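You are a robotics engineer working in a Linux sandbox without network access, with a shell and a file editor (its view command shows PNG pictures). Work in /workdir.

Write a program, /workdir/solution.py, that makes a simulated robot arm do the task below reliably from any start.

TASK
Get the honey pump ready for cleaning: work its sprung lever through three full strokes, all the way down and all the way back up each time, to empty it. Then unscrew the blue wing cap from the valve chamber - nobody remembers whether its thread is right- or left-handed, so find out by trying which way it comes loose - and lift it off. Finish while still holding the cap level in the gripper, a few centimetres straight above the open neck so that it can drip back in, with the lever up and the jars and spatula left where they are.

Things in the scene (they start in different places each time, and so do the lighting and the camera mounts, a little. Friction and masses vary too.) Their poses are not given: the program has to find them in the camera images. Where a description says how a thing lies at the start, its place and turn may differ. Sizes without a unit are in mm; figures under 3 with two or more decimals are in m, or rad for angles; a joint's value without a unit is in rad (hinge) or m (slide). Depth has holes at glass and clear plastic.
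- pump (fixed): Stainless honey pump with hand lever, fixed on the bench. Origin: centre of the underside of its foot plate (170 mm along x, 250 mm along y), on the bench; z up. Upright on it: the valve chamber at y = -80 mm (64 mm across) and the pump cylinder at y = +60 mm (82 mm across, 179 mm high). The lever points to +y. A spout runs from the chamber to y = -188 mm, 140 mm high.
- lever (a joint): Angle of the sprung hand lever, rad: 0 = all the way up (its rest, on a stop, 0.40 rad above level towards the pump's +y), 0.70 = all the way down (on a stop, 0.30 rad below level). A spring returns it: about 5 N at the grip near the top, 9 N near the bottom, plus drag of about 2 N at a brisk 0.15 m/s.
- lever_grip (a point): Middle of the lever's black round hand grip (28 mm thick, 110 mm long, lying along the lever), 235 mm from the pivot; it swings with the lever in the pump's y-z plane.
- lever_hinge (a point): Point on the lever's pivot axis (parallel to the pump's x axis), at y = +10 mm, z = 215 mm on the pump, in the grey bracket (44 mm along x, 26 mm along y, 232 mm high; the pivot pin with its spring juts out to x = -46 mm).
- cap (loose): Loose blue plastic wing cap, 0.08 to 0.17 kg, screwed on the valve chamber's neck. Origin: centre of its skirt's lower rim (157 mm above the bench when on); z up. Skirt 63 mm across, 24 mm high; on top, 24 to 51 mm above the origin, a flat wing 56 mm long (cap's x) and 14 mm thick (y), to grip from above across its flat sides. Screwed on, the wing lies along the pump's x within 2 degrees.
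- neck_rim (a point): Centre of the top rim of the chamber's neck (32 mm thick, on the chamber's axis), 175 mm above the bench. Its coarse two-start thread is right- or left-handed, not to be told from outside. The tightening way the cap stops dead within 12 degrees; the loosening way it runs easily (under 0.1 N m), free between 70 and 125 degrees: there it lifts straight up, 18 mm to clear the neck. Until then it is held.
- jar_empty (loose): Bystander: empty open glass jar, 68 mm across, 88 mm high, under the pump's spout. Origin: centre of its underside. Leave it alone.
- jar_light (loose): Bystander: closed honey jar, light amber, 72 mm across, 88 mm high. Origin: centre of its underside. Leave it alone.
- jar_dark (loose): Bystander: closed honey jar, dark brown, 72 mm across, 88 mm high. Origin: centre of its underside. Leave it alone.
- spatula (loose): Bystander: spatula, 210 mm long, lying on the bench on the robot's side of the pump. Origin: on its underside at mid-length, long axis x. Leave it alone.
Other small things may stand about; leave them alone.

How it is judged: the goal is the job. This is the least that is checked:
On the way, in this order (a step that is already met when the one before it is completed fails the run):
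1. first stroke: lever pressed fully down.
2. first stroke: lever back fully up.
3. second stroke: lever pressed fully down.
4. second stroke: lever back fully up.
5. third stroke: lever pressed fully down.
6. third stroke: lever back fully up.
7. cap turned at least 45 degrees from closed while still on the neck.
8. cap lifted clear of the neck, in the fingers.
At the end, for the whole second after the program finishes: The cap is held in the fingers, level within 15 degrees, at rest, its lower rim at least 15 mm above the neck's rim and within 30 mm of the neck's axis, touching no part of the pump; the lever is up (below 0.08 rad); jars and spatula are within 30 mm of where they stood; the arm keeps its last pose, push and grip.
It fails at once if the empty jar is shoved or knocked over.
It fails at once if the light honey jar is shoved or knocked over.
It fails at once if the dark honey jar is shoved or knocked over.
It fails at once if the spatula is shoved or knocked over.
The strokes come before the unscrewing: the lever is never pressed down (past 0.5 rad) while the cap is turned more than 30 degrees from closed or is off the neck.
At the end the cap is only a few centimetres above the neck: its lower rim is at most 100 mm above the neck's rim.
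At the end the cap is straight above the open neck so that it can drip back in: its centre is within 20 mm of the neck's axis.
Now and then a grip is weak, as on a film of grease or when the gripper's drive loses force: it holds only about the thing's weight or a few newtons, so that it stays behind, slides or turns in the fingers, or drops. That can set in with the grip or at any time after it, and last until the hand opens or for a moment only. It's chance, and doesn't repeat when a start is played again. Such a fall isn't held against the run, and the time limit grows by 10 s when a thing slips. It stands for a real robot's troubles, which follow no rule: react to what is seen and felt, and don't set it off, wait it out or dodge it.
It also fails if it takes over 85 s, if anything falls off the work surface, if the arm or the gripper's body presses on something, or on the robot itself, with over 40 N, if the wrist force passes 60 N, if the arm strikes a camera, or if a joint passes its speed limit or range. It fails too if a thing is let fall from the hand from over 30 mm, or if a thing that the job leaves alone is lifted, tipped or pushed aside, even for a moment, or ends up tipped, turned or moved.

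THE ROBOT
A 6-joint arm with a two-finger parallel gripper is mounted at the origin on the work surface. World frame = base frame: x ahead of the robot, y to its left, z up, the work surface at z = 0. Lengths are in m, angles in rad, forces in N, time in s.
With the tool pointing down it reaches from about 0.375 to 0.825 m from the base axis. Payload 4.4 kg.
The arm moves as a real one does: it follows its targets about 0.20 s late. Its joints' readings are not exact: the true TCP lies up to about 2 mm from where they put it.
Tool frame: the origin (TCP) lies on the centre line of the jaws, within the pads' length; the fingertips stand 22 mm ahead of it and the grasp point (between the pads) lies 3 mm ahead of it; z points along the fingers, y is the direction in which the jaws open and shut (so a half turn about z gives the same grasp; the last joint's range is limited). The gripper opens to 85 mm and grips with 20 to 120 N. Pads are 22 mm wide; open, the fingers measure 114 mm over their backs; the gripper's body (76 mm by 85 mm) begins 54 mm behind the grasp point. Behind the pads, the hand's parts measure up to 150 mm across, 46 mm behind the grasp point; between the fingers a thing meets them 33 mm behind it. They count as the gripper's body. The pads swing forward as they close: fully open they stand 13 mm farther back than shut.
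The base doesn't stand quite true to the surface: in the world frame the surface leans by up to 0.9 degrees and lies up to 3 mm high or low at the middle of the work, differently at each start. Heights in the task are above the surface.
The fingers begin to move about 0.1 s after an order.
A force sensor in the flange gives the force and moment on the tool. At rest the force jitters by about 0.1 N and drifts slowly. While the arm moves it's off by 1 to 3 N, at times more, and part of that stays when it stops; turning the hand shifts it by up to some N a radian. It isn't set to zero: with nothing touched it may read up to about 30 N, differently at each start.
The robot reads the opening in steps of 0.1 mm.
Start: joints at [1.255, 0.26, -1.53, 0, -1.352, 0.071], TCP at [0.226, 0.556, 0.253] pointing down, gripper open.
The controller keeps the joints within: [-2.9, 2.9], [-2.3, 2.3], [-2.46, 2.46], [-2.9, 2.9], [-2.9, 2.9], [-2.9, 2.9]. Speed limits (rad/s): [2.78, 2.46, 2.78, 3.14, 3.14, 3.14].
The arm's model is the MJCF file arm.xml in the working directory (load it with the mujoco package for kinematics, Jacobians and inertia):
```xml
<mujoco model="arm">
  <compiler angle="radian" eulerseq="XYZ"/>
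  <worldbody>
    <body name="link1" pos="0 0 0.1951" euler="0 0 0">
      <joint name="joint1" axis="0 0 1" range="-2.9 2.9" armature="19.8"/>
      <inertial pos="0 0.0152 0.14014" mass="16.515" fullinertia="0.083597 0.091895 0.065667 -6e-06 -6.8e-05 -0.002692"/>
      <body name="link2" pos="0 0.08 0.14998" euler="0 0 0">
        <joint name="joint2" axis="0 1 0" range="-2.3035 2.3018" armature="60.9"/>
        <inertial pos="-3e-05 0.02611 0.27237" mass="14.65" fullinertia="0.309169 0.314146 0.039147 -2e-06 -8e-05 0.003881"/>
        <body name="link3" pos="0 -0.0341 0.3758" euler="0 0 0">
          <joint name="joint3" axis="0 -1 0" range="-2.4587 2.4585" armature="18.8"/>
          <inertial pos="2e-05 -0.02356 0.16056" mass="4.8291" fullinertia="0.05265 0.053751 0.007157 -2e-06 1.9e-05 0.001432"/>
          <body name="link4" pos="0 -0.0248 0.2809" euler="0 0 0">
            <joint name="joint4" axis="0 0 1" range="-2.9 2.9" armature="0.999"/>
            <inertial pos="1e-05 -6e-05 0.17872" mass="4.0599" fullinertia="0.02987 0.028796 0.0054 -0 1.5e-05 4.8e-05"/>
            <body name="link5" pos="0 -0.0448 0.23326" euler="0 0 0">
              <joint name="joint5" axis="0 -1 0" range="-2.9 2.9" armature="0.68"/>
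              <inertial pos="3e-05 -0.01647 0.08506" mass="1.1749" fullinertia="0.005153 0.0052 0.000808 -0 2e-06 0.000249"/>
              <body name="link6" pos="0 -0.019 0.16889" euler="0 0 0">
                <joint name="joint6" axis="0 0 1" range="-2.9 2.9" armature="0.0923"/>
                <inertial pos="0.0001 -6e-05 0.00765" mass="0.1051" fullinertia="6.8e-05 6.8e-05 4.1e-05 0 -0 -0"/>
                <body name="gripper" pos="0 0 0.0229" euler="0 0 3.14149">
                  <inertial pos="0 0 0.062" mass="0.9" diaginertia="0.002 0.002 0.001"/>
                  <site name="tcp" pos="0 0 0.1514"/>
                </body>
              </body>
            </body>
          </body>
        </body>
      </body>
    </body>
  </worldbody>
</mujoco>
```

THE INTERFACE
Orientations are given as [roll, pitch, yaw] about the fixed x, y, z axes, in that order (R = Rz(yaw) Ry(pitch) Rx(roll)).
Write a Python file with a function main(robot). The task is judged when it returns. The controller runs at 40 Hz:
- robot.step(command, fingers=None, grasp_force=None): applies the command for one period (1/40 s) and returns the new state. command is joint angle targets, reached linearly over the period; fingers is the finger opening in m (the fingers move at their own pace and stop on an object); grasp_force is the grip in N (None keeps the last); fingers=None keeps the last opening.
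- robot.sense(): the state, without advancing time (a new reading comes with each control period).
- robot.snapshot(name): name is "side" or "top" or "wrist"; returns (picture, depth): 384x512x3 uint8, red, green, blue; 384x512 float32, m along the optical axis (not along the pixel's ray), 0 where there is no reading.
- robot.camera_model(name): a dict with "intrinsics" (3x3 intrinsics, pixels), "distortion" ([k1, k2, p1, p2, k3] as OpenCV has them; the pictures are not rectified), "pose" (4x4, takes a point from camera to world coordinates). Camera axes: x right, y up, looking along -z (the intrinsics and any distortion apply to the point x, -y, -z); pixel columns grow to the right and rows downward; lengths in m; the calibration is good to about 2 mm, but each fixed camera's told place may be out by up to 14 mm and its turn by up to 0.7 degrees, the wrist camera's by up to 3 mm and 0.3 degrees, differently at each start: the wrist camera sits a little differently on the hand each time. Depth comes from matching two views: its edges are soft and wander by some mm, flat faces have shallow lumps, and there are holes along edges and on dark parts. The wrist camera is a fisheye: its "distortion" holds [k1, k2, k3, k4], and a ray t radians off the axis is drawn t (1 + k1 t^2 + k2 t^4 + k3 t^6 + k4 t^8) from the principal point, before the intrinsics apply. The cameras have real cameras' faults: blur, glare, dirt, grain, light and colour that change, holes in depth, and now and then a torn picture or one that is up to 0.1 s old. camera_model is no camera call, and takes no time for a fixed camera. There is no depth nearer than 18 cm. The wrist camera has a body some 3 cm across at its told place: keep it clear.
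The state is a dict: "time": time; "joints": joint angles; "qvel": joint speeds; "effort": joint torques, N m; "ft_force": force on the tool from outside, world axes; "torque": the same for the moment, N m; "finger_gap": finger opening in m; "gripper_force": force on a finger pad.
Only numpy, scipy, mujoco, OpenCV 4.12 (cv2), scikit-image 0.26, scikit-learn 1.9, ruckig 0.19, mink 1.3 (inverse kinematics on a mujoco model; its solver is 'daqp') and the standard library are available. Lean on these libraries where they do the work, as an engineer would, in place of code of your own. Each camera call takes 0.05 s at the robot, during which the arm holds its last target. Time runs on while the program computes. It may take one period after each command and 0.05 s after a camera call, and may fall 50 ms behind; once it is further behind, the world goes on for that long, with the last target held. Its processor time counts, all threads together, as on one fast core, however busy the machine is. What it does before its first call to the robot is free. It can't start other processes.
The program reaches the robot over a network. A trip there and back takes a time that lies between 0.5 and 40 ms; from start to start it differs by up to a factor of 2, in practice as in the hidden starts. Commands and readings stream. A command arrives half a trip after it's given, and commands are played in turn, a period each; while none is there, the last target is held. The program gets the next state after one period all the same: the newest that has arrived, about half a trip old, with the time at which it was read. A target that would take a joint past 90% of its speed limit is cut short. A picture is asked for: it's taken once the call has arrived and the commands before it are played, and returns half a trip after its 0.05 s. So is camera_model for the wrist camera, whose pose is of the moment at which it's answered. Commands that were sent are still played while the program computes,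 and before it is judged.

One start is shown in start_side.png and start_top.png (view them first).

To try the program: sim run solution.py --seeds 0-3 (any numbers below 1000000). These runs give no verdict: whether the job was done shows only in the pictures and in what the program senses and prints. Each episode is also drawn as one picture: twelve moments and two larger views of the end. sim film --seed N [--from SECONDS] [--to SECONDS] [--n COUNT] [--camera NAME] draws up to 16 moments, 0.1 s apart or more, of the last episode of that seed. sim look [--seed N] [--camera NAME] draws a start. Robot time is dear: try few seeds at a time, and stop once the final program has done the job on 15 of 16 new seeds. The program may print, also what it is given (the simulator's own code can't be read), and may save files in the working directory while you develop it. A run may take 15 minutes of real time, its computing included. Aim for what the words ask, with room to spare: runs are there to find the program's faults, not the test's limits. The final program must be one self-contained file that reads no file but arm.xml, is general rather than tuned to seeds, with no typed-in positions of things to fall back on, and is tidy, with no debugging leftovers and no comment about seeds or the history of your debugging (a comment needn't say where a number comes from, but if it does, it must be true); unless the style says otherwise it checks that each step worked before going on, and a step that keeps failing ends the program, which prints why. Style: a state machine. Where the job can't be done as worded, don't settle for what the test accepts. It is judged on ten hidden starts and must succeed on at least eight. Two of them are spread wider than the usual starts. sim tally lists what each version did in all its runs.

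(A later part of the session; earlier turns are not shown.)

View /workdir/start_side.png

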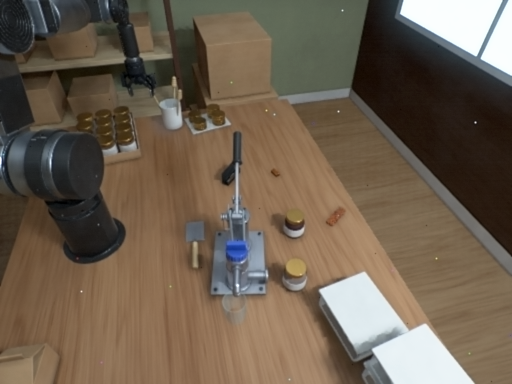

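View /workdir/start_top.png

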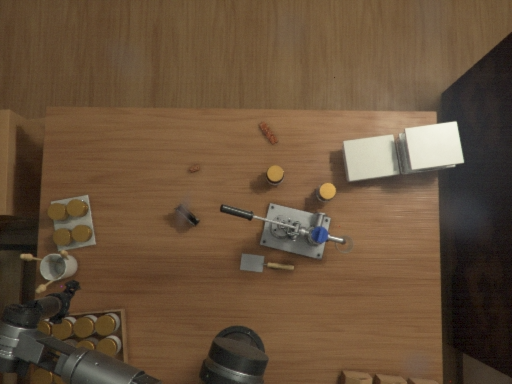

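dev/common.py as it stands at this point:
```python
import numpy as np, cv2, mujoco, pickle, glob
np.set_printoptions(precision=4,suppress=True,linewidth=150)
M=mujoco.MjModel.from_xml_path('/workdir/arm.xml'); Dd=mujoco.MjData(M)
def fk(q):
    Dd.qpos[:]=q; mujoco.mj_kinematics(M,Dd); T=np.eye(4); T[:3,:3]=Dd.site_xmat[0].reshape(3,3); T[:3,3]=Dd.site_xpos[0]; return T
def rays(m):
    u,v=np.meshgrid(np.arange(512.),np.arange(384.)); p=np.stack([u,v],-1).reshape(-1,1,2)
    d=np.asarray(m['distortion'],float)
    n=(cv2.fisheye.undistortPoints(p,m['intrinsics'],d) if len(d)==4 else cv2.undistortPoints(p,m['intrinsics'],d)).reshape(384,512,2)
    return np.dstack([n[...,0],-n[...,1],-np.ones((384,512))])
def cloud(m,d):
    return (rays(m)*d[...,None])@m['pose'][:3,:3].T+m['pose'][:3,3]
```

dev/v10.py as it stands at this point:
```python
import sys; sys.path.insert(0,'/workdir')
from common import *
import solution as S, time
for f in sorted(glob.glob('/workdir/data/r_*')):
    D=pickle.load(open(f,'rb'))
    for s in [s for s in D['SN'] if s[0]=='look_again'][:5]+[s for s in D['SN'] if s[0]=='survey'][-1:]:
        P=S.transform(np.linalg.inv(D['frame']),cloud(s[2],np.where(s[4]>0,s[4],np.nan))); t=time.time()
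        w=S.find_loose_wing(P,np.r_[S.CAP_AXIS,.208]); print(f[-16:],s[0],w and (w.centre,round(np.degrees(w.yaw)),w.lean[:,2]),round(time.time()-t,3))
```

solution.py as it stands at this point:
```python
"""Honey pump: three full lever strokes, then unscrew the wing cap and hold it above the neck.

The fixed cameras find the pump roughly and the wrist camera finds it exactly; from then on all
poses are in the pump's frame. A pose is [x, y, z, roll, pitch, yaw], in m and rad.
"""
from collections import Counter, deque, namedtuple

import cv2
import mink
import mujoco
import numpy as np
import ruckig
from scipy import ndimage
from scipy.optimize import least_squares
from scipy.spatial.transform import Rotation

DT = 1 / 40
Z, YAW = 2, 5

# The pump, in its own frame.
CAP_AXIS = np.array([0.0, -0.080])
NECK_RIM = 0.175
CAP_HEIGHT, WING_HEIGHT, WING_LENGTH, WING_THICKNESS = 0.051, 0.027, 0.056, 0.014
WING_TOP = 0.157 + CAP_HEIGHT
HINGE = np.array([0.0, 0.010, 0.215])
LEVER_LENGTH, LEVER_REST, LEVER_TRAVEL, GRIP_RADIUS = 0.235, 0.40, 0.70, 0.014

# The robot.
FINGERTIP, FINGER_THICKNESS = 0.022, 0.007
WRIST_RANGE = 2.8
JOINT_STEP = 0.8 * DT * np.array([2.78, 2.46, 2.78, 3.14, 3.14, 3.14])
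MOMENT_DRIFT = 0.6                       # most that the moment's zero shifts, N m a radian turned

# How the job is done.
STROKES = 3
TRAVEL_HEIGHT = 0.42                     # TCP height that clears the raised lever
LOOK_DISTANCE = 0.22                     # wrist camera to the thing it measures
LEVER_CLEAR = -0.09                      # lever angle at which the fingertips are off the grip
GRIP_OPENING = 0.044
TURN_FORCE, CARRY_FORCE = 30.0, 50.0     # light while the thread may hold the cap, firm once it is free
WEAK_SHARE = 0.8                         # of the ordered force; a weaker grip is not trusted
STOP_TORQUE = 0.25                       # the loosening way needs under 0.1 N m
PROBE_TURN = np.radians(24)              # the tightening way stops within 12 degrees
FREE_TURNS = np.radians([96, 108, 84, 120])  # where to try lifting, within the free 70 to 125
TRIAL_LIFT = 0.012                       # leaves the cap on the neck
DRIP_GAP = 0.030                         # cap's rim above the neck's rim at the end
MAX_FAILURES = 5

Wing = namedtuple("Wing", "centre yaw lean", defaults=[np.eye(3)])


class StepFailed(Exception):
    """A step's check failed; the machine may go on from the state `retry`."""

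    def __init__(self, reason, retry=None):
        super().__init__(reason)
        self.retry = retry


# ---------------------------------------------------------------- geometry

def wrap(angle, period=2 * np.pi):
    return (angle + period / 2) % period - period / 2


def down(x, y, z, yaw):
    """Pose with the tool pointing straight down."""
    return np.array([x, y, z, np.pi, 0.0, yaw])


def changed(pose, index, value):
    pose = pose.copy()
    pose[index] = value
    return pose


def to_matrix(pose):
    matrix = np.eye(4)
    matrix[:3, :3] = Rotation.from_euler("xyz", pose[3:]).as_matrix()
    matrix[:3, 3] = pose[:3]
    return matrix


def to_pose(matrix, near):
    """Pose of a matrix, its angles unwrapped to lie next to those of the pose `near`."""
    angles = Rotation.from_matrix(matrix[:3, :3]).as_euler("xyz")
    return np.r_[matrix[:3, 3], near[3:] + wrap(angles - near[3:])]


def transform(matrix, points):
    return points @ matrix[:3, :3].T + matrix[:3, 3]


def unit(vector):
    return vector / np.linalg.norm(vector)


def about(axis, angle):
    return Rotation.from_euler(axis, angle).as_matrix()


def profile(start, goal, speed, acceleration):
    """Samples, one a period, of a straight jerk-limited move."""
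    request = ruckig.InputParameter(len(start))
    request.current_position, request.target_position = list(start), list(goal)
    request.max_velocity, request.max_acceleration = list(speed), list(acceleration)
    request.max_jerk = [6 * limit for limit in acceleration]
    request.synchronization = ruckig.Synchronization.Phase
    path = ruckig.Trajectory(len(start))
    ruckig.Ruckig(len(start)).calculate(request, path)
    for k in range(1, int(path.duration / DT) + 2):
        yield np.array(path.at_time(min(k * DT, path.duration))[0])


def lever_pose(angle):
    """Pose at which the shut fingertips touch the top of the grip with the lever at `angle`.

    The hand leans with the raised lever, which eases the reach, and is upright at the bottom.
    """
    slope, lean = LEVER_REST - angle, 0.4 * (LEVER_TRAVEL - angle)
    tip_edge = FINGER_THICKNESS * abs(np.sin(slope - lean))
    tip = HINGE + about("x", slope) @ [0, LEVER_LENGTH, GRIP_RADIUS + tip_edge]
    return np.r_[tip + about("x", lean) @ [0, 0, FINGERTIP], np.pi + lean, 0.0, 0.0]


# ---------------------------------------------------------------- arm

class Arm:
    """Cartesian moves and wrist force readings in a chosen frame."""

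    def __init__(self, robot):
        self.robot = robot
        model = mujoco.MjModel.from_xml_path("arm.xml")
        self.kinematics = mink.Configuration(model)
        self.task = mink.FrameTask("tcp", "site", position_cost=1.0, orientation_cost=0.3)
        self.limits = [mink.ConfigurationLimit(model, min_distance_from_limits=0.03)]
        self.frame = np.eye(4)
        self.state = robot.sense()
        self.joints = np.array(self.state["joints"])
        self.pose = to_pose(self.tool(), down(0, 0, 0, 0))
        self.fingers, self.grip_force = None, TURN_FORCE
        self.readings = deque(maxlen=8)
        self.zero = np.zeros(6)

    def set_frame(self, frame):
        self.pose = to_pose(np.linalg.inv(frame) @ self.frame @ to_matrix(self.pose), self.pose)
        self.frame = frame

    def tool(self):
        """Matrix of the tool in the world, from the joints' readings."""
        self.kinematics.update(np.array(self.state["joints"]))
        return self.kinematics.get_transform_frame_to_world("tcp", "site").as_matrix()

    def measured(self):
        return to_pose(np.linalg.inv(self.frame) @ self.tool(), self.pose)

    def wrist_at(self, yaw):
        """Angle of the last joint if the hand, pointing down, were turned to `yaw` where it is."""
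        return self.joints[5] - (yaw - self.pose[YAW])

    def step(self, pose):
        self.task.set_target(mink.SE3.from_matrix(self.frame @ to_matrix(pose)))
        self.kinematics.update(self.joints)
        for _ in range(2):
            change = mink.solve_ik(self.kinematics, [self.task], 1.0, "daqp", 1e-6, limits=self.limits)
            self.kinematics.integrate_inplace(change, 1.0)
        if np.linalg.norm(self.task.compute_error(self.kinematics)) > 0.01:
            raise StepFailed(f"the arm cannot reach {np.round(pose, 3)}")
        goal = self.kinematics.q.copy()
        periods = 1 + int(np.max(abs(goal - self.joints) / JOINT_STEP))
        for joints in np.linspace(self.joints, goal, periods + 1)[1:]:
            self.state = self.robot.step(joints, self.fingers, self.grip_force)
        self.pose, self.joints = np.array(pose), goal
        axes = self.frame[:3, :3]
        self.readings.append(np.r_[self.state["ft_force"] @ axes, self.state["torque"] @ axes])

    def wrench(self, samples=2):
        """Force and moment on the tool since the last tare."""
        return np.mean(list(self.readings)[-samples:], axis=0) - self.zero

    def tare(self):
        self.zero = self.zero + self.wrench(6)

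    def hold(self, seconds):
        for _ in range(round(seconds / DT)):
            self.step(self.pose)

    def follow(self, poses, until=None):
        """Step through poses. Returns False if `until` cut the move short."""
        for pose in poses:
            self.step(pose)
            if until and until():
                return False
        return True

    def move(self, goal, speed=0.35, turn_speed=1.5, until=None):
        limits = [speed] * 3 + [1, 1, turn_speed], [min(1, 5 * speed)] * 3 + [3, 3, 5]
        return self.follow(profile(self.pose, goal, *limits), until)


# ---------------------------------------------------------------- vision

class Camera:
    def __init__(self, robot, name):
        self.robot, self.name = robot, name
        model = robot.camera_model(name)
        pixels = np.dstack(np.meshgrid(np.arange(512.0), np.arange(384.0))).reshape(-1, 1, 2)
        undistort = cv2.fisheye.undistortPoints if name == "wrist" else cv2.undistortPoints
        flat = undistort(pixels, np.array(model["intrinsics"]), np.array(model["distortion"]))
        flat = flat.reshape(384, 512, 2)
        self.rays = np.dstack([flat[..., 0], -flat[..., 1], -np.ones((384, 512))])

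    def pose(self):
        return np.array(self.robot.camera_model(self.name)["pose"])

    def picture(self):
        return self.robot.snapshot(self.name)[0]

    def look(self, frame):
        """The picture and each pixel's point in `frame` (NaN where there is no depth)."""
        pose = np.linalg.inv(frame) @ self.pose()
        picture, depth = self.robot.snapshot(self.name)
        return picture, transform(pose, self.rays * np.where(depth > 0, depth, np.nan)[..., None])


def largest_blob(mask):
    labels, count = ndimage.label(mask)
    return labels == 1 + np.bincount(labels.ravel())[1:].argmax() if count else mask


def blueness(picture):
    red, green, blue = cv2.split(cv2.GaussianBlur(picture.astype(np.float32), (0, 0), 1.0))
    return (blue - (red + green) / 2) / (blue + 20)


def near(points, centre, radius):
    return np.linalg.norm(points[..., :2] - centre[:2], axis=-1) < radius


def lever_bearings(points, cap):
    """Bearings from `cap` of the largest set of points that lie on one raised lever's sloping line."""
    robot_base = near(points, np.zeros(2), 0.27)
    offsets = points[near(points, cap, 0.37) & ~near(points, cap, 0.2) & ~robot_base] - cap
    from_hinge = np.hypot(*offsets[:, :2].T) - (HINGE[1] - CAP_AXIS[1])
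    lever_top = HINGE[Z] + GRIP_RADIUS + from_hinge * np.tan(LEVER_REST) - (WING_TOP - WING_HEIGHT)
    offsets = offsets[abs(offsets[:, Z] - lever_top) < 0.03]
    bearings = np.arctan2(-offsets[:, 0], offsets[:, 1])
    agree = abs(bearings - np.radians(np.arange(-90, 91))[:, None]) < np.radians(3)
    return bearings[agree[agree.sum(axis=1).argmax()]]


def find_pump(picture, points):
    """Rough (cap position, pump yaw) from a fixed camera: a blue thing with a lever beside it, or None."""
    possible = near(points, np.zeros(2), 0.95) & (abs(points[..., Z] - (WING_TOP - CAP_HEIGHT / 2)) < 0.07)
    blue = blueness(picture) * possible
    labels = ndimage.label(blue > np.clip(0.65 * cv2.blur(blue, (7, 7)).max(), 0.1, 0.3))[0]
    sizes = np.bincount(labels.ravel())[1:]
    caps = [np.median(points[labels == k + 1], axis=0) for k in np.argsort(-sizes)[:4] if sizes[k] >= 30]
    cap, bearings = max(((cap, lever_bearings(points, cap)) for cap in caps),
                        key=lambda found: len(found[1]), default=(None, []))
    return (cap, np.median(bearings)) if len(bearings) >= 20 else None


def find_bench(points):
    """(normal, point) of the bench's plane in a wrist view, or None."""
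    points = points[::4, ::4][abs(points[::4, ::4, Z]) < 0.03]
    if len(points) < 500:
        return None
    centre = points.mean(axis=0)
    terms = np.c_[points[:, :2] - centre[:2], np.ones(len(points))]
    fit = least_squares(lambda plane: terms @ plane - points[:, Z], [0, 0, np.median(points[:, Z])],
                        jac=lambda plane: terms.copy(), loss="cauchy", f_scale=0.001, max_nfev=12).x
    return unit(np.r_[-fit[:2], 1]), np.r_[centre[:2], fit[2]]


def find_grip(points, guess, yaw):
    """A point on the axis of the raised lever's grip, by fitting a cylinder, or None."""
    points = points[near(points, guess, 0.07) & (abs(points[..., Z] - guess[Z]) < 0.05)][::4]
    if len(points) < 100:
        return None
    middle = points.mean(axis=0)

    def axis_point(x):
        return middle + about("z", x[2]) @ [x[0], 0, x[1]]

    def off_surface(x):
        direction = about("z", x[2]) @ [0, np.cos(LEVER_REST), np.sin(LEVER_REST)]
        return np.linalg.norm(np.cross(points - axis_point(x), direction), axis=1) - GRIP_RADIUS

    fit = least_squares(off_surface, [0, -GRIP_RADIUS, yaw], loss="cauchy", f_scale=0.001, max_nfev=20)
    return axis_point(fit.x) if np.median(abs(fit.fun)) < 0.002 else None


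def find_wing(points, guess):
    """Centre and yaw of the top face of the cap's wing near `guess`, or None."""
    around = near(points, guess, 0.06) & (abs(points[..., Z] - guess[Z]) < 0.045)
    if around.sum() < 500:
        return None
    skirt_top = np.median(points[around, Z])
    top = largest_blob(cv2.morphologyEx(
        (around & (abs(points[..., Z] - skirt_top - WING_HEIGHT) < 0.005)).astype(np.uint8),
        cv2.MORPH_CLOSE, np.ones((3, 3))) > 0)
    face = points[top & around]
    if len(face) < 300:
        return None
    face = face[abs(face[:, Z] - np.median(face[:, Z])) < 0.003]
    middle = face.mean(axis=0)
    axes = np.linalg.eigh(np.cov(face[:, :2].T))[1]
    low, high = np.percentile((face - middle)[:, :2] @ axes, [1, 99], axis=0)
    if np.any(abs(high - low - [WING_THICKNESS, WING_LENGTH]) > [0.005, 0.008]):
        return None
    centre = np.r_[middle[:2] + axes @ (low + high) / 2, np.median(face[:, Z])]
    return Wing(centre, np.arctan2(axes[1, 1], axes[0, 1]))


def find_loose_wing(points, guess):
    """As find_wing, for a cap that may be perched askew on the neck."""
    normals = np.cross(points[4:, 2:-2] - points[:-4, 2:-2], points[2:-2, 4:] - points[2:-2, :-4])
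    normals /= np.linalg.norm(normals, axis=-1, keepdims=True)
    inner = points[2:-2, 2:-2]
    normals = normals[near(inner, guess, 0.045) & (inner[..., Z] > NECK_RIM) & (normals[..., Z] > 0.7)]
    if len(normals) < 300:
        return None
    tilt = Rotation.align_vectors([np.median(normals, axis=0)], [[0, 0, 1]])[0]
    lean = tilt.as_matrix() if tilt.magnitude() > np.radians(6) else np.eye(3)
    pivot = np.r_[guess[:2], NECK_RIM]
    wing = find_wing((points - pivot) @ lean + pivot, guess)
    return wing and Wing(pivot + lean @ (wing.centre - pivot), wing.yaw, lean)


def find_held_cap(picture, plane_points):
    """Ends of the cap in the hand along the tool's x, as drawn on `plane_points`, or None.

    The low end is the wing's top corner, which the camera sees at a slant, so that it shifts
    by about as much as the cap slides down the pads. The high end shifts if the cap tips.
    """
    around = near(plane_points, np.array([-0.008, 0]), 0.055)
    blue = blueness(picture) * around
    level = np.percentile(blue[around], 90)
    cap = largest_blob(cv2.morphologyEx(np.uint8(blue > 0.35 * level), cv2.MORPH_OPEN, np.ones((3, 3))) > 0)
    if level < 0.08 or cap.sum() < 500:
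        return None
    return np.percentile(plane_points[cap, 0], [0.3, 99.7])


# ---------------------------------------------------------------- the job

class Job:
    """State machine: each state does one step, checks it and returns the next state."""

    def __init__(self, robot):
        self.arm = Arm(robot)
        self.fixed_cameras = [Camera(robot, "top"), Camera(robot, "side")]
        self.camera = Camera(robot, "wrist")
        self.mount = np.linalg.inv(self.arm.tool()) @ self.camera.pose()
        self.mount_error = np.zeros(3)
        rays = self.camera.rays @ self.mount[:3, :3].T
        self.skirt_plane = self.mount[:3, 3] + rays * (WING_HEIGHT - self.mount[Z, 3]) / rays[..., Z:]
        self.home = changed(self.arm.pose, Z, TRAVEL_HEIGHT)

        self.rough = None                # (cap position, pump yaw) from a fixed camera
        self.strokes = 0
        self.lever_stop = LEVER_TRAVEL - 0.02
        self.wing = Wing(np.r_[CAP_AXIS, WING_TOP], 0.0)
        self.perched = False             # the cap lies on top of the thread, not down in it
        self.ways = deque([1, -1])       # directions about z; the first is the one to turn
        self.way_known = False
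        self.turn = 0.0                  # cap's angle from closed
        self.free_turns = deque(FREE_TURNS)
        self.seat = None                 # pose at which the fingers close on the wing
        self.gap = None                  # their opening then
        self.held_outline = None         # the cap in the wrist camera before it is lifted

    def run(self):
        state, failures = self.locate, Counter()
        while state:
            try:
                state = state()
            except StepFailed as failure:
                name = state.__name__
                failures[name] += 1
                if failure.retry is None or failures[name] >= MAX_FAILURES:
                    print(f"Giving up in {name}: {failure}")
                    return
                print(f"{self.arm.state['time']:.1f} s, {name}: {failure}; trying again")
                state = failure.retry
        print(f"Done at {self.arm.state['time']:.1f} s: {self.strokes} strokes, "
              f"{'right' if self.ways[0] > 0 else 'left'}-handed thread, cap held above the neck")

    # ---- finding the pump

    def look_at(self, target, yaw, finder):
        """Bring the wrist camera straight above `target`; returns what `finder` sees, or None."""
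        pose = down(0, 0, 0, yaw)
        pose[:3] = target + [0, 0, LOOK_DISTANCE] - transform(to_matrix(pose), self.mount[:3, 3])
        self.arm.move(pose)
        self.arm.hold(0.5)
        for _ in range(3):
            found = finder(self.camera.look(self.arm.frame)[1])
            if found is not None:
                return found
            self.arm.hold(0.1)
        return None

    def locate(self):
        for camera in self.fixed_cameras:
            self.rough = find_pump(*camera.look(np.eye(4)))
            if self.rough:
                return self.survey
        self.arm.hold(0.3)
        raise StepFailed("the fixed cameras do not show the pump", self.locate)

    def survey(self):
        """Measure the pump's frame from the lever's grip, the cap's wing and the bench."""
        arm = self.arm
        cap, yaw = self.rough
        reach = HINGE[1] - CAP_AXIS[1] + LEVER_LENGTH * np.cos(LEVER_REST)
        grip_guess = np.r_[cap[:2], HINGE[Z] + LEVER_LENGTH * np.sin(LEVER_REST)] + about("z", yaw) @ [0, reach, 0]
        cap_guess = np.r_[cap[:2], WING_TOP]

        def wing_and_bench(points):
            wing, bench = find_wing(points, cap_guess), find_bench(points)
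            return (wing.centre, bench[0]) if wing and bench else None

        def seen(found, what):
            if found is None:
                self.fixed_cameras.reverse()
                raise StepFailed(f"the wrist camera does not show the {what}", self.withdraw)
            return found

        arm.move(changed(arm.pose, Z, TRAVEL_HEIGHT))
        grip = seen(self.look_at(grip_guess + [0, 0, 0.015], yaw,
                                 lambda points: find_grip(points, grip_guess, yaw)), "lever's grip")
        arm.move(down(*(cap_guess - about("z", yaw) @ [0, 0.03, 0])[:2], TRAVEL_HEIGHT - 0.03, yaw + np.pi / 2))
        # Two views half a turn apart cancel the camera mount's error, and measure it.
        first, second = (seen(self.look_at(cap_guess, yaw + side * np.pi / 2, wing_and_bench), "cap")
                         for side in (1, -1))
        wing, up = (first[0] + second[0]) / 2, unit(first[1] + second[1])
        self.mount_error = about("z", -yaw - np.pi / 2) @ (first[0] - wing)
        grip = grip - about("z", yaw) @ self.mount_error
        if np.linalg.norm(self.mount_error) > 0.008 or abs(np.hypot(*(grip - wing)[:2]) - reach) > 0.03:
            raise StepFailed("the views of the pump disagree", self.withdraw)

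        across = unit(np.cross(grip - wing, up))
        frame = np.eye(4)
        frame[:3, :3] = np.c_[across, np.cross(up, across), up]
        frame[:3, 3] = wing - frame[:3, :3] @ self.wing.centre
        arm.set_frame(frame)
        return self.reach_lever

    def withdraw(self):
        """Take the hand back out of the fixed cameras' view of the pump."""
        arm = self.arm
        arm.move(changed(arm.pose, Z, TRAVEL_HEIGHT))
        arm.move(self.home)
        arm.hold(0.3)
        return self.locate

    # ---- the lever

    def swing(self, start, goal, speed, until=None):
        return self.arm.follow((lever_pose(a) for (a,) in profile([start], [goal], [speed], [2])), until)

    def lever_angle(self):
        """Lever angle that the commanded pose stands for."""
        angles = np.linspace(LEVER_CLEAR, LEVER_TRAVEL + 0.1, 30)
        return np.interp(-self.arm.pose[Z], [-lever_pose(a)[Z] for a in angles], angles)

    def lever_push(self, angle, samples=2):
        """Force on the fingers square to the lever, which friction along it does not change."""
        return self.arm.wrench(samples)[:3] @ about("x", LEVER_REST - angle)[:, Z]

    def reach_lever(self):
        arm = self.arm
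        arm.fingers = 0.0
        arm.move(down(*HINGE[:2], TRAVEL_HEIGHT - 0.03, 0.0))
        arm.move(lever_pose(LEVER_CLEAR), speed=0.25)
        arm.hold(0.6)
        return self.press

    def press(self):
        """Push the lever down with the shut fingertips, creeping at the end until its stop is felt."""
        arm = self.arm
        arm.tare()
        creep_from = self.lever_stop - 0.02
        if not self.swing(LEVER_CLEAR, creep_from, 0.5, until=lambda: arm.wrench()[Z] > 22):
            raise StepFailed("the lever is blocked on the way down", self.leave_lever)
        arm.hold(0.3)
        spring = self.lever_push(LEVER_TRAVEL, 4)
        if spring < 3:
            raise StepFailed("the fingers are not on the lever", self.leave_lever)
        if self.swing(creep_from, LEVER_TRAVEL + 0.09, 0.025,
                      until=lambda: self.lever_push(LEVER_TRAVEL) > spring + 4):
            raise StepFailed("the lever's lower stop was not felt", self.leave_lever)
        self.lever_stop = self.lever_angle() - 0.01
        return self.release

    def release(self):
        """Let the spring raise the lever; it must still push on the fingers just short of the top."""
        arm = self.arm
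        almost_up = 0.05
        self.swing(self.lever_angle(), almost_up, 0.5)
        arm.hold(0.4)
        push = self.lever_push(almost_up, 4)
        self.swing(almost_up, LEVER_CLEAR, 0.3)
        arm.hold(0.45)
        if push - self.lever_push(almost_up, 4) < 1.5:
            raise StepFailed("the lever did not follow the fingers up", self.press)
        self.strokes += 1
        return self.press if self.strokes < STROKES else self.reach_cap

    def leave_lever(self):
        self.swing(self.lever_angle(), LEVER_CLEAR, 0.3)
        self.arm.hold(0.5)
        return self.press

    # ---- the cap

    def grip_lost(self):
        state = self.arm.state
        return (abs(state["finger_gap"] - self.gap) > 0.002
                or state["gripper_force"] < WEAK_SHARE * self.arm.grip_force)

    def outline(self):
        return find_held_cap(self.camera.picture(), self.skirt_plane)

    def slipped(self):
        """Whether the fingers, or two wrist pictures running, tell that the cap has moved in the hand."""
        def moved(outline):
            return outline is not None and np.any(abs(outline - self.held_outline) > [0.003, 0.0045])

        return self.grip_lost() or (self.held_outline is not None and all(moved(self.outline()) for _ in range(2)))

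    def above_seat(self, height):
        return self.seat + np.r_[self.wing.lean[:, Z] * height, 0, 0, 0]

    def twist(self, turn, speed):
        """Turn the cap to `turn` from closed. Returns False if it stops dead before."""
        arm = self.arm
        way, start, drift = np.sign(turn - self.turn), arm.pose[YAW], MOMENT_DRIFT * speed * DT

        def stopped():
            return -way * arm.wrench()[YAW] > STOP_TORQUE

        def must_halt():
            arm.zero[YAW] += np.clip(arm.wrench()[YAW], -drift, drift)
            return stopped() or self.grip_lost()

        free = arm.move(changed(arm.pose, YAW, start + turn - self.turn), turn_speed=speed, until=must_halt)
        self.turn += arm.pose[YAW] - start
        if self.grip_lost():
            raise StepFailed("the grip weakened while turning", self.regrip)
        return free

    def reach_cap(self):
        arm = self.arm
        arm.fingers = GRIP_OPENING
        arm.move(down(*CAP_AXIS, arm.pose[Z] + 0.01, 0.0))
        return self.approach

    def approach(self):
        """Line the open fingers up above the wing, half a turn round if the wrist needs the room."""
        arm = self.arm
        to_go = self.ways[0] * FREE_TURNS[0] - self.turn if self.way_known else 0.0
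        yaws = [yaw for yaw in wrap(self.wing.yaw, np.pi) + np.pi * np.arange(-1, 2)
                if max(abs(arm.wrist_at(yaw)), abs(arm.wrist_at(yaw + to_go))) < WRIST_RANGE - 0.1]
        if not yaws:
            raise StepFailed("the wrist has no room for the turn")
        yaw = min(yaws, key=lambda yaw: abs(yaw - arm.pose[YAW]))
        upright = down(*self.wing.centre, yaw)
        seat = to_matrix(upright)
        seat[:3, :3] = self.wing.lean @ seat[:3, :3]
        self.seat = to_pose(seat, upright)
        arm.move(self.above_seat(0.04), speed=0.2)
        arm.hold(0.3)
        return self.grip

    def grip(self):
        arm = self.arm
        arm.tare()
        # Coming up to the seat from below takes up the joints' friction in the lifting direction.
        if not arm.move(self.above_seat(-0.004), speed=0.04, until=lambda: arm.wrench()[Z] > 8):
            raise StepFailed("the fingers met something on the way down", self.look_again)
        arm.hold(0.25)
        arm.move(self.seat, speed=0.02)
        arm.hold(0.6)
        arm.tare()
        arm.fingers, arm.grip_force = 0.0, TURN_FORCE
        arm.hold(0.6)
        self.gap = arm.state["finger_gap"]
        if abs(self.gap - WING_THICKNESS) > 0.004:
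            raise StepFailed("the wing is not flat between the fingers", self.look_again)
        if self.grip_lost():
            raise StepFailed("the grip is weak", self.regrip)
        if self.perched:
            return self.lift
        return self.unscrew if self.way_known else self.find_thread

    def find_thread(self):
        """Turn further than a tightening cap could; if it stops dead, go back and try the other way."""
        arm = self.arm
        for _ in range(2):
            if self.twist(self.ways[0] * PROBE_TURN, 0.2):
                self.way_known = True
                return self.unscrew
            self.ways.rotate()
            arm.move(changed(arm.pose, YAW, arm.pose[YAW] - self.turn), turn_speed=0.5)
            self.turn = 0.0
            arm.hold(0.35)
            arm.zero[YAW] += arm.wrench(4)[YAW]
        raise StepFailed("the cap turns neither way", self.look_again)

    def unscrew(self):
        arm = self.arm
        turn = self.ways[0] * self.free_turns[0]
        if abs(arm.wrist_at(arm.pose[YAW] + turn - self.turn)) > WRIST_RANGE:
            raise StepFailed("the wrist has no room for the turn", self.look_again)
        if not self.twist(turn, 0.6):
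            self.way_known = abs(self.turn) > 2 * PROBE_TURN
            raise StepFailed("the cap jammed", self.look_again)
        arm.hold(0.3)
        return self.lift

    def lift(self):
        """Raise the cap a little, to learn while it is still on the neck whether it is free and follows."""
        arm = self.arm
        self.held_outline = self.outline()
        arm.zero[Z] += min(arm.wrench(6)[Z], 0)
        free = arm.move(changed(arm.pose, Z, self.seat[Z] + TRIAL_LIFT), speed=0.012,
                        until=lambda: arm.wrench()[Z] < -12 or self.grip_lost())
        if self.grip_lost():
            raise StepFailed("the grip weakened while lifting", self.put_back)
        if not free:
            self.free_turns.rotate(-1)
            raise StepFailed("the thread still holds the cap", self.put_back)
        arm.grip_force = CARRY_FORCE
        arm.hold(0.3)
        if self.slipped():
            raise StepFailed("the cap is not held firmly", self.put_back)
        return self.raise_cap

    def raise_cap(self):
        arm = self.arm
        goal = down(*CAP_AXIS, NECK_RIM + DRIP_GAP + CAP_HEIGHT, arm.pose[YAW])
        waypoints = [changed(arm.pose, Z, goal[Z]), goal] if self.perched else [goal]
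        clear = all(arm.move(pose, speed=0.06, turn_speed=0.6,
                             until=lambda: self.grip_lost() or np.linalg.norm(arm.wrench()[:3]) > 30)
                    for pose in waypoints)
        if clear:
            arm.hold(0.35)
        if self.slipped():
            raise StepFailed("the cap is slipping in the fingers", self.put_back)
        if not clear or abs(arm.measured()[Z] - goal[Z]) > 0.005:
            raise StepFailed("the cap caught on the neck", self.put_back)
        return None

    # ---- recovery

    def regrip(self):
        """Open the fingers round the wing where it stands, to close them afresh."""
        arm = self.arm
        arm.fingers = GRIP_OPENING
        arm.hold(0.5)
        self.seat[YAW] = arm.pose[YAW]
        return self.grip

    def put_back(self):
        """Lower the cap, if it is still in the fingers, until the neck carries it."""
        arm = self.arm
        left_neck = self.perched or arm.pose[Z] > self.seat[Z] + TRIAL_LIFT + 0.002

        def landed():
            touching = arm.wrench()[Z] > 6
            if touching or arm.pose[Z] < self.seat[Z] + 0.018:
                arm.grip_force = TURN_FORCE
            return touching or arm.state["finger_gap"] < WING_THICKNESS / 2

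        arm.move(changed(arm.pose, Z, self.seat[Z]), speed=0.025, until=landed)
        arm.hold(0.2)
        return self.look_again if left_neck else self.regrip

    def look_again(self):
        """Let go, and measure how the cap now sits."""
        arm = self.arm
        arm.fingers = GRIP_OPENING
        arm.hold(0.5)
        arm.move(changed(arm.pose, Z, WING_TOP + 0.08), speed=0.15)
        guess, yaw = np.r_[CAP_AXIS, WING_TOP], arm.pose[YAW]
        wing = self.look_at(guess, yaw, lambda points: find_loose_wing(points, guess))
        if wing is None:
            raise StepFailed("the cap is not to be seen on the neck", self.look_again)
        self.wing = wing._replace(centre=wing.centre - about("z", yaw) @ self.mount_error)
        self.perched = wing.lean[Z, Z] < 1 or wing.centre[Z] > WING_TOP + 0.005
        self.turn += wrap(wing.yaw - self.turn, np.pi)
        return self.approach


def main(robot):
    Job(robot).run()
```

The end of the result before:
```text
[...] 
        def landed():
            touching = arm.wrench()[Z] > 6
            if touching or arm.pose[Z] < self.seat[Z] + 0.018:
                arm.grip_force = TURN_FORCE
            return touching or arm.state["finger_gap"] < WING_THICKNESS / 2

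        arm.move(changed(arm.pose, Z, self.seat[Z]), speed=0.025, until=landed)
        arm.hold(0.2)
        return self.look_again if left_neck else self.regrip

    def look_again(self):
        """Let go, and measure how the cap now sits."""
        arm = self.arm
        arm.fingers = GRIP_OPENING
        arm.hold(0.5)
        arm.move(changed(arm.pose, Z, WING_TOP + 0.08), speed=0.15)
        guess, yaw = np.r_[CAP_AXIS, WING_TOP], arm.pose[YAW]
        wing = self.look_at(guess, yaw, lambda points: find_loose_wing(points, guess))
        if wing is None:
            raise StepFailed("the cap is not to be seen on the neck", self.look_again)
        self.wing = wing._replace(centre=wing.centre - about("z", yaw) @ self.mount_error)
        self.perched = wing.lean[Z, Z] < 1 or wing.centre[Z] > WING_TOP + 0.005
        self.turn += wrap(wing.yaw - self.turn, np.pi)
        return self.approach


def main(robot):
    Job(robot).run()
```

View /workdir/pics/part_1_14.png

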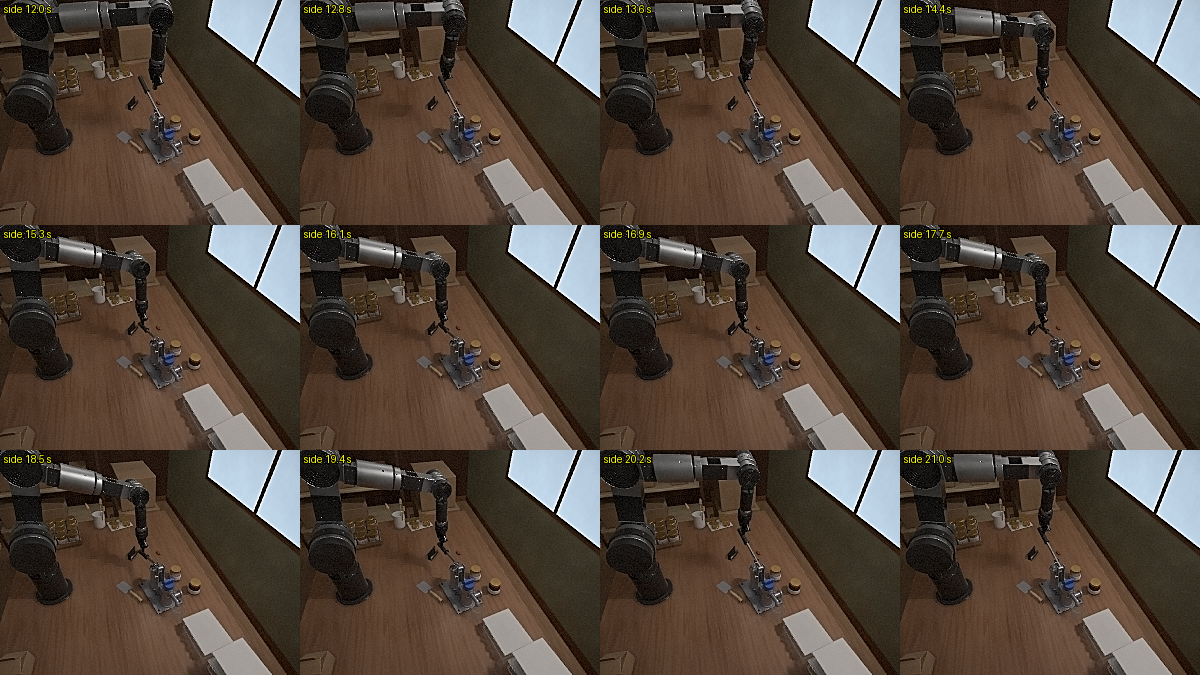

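```bash
cd /workdir; python - <<'E'
s=open('solution.py').read()
def rep(a,b):
    global s
    assert s.count(a)==1,(s.count(a),a); s=s.replace(a,b)
rep("            self.way_known = abs(self.turn) > 2 * PROBE_TURN\n","")
rep("FREE_TURNS = np.radians([96, 108, 84, 120])  # where","FREE_TURNS = np.radians([96, 108, 84])   # where")
rep('''        return self.grip_lost() or (self.held_outline is not None and all(moved(self.outline()) for _ in range(2)))
''','''        if self.grip_lost():
            return True
        return self.held_outline is not None and all(moved(self.outline()) for _ in range(2))
''')
rep('''    def grip(self):
''','''    def grip(self):
        """Bring the open fingers down round the wing and close them."""
''')
rep('''    def unscrew(self):
''','''    def unscrew(self):
        """Turn the cap on to where it is free of the thread."""
''')
rep('''    def raise_cap(self):
''','''    def raise_cap(self):
        """Bring the cap level to its place above the neck, and check that it is still held as before."""
''')
rep('''        grip_guess = np.r_[cap[:2], HINGE[Z] + LEVER_LENGTH * np.sin(LEVER_REST)] + about("z", yaw) @ [0, reach, 0]
        cap_guess = np.r_[cap[:2], WING_TOP]
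''','''        rise = HINGE[Z] + LEVER_LENGTH * np.sin(LEVER_REST) - WING_TOP
        cap_guess = np.r_[cap[:2], WING_TOP]
        grip_guess = cap_guess + about("z", yaw) @ [0, reach, rise]
''')
rep('''        arm.move(down(*(cap_guess - about("z", yaw) @ [0, 0.03, 0])[:2], TRAVEL_HEIGHT - 0.03, yaw + np.pi / 2))
''','''        past_lever = cap_guess - about("z", yaw) @ [0, 0.03, 0]
        arm.move(down(*past_lever[:2], TRAVEL_HEIGHT - 0.03, yaw + np.pi / 2))
''')
open('solution.py','w').write(s)
E
cat > dev/reach.py <<'E'
import sys; sys.path.insert(0,'/workdir')
from common import *
import solution as S, itertools
from multiprocessing import Pool
mount=pickle.load(open(glob.glob('/workdir/data/r_*')[0],'rb'))['mount']
class R:
    def __init__(s): s.q=np.array([1.255,.26,-1.53,0,-1.352,.071]); s.n=0; s.v=0; s.Q=[]
    def sense(s): return dict(joints=s.q,ft_force=np.zeros(3),torque=np.zeros(3),time=s.n/40)
    def step(s,q,*a): s.v=max(s.v,(abs(q-s.q)/S.JOINT_STEP*.8).max()); s.q=q; s.n+=1; s.Q.append(q); return s.sense()
def go(a):
    x,y,yaw=a; yaw=np.radians(yaw); r=R(); A=S.Arm(r); F=np.eye(4); F[:3,:3]=S.about('z',yaw); F[:2,3]=x,y
    g=S.transform(F,np.array([0,.226,.322])); c=S.transform(F,np.array([0,-.08,.208]))
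    def look(t,yw):
        p=S.down(0,0,0,yw); p[:3]=t+[0,0,.22]-S.transform(S.to_matrix(p),mount[:3,3]); A.move(p)
    st='survey'
    try:
        A.move(S.changed(A.pose,2,.42)); look(g,yaw); A.move(S.down(*S.transform(F,np.array([0,-.11,0]))[:2],.39,yaw+1.57)); look(c,yaw+1.57); look(c,yaw-1.57)
        A.set_frame(F); st='lever'; A.move(S.down(0,.01,.39,0)); A.move(S.lever_pose(-.09),.25)
        for a,b in((-.09,.74),(.74,-.09)): A.follow(S.lever_pose(k) for (k,) in S.profile([a],[b],[.5],[2]))
        st='cap'; A.move(S.down(0,-.08,.37,0)); A.move(S.down(0,-.08,.208,0),.2); st='ok q6 %.2f'%A.joints[5]
    except S.StepFailed: st='FAIL '+st
    return '%.2f %.2f %3.0f grip r %.2f cap r %.2f %s v %.2f minq3 %.2f'%(x,y,np.degrees(yaw),np.hypot(*g[:2]),np.hypot(*c[:2]),st,r.v,np.min(r.Q,0)[2])
with Pool(4) as p: print('\n'.join(p.map(go,itertools.product([.38,.66,.71],[-.25,.0,.11],[-30,-18,0,30]))))
E
python dev/reach.py
```

```text
0.38 -0.25 -30 grip r 0.50 cap r 0.47 ok q6 -0.14 v 0.72 minq3 -1.96
0.38 -0.25 -18 grip r 0.45 cap r 0.48 ok q6 -0.34 v 0.75 minq3 -2.03
0.38 -0.25   0 grip r 0.38 cap r 0.50 ok q6 -0.63 v 0.76 minq3 -2.22
0.38 -0.25  30 grip r 0.27 cap r 0.53 FAIL lever v 0.63 minq3 -2.43
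0.38 0.00 -30 grip r 0.53 cap r 0.35 ok q6 0.45 v 0.75 minq3 -2.26
0.38 0.00 -18 grip r 0.50 cap r 0.36 ok q6 0.22 v 0.77 minq3 -2.22
0.38 0.00   0 grip r 0.44 cap r 0.39 ok q6 -0.10 v 0.78 minq3 -2.16
0.38 0.00  30 grip r 0.33 cap r 0.43 ok q6 -0.59 v 0.79 minq3 -2.33
0.38 0.11 -30 grip r 0.58 cap r 0.34 ok q6 0.77 v 0.71 minq3 -2.27
0.38 0.11 -18 grip r 0.55 cap r 0.36 ok q6 0.53 v 0.74 minq3 -2.23
0.38 0.11   0 grip r 0.51 cap r 0.38 ok q6 0.19 v 0.76 minq3 -2.18
0.38 0.11  30 grip r 0.41 cap r 0.42 ok q6 -0.33 v 0.79 minq3 -2.14
0.66 -0.25 -30 grip r 0.77 cap r 0.70 ok q6 0.11 v 0.63 minq3 -1.53
0.66 -0.25 -18 grip r 0.73 cap r 0.71 ok q6 -0.10 v 0.64 minq3 -1.53
0.66 -0.25   0 grip r 0.66 cap r 0.74 ok q6 -0.41 v 0.64 minq3 -1.56
0.66 -0.25  30 grip r 0.55 cap r 0.77 ok q6 -0.90 v 0.61 minq3 -1.80
0.66 0.00 -30 grip r 0.80 cap r 0.62 ok q6 0.48 v 0.63 minq3 -1.53
0.66 0.00 -18 grip r 0.76 cap r 0.64 ok q6 0.26 v 0.64 minq3 -1.53
0.66 0.00   0 grip r 0.70 cap r 0.66 ok q6 -0.06 v 0.64 minq3 -1.53
0.66 0.00  30 grip r 0.58 cap r 0.70 ok q6 -0.56 v 0.64 minq3 -1.69
0.66 0.11 -30 grip r 0.83 cap r 0.62 ok q6 0.66 v 0.62 minq3 -1.53
0.66 0.11 -18 grip r 0.80 cap r 0.64 ok q6 0.43 v 0.64 minq3 -1.53
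0.66 0.11   0 grip r 0.74 cap r 0.66 ok q6 0.11 v 0.64 minq3 -1.53
0.66 0.11  30 grip r 0.63 cap r 0.70 ok q6 -0.40 v 0.65 minq3 -1.53
0.71 -0.25 -30 grip r 0.82 cap r 0.74 ok q6 0.14 v 0.62 minq3 -1.53
0.71 -0.25 -18 grip r 0.78 cap r 0.76 ok q6 -0.07 v 0.63 minq3 -1.53
0.71 -0.25   0 grip r 0.71 cap r 0.78 ok q6 -0.38 v 0.63 minq3 -1.53
0.71 -0.25  30 grip r 0.60 cap r 0.82 FAIL survey v 0.74 minq3 -1.66
0.71 0.00 -30 grip r 0.85 cap r 0.67 FAIL survey v 0.78 minq3 -1.53
0.71 0.00 -18 grip r 0.81 cap r 0.69 ok q6 0.27 v 0.63 minq3 -1.53
0.71 0.00   0 grip r 0.75 cap r 0.71 ok q6 -0.05 v 0.63 minq3 -1.53
0.71 0.00  30 grip r 0.63 cap r 0.75 ok q6 -0.56 v 0.63 minq3 -1.54
0.71 0.11 -30 grip r 0.88 cap r 0.67 FAIL survey v 0.79 minq3 -1.53
0.71 0.11 -18 grip r 0.84 cap r 0.69 FAIL survey v 0.73 minq3 -1.53
0.71 0.11   0 grip r 0.79 cap r 0.71 ok q6 0.10 v 0.63 minq3 -1.53
0.71 0.11  30 grip r 0.67 cap r 0.75 ok q6 -0.41 v 0.63 minq3 -1.53
```

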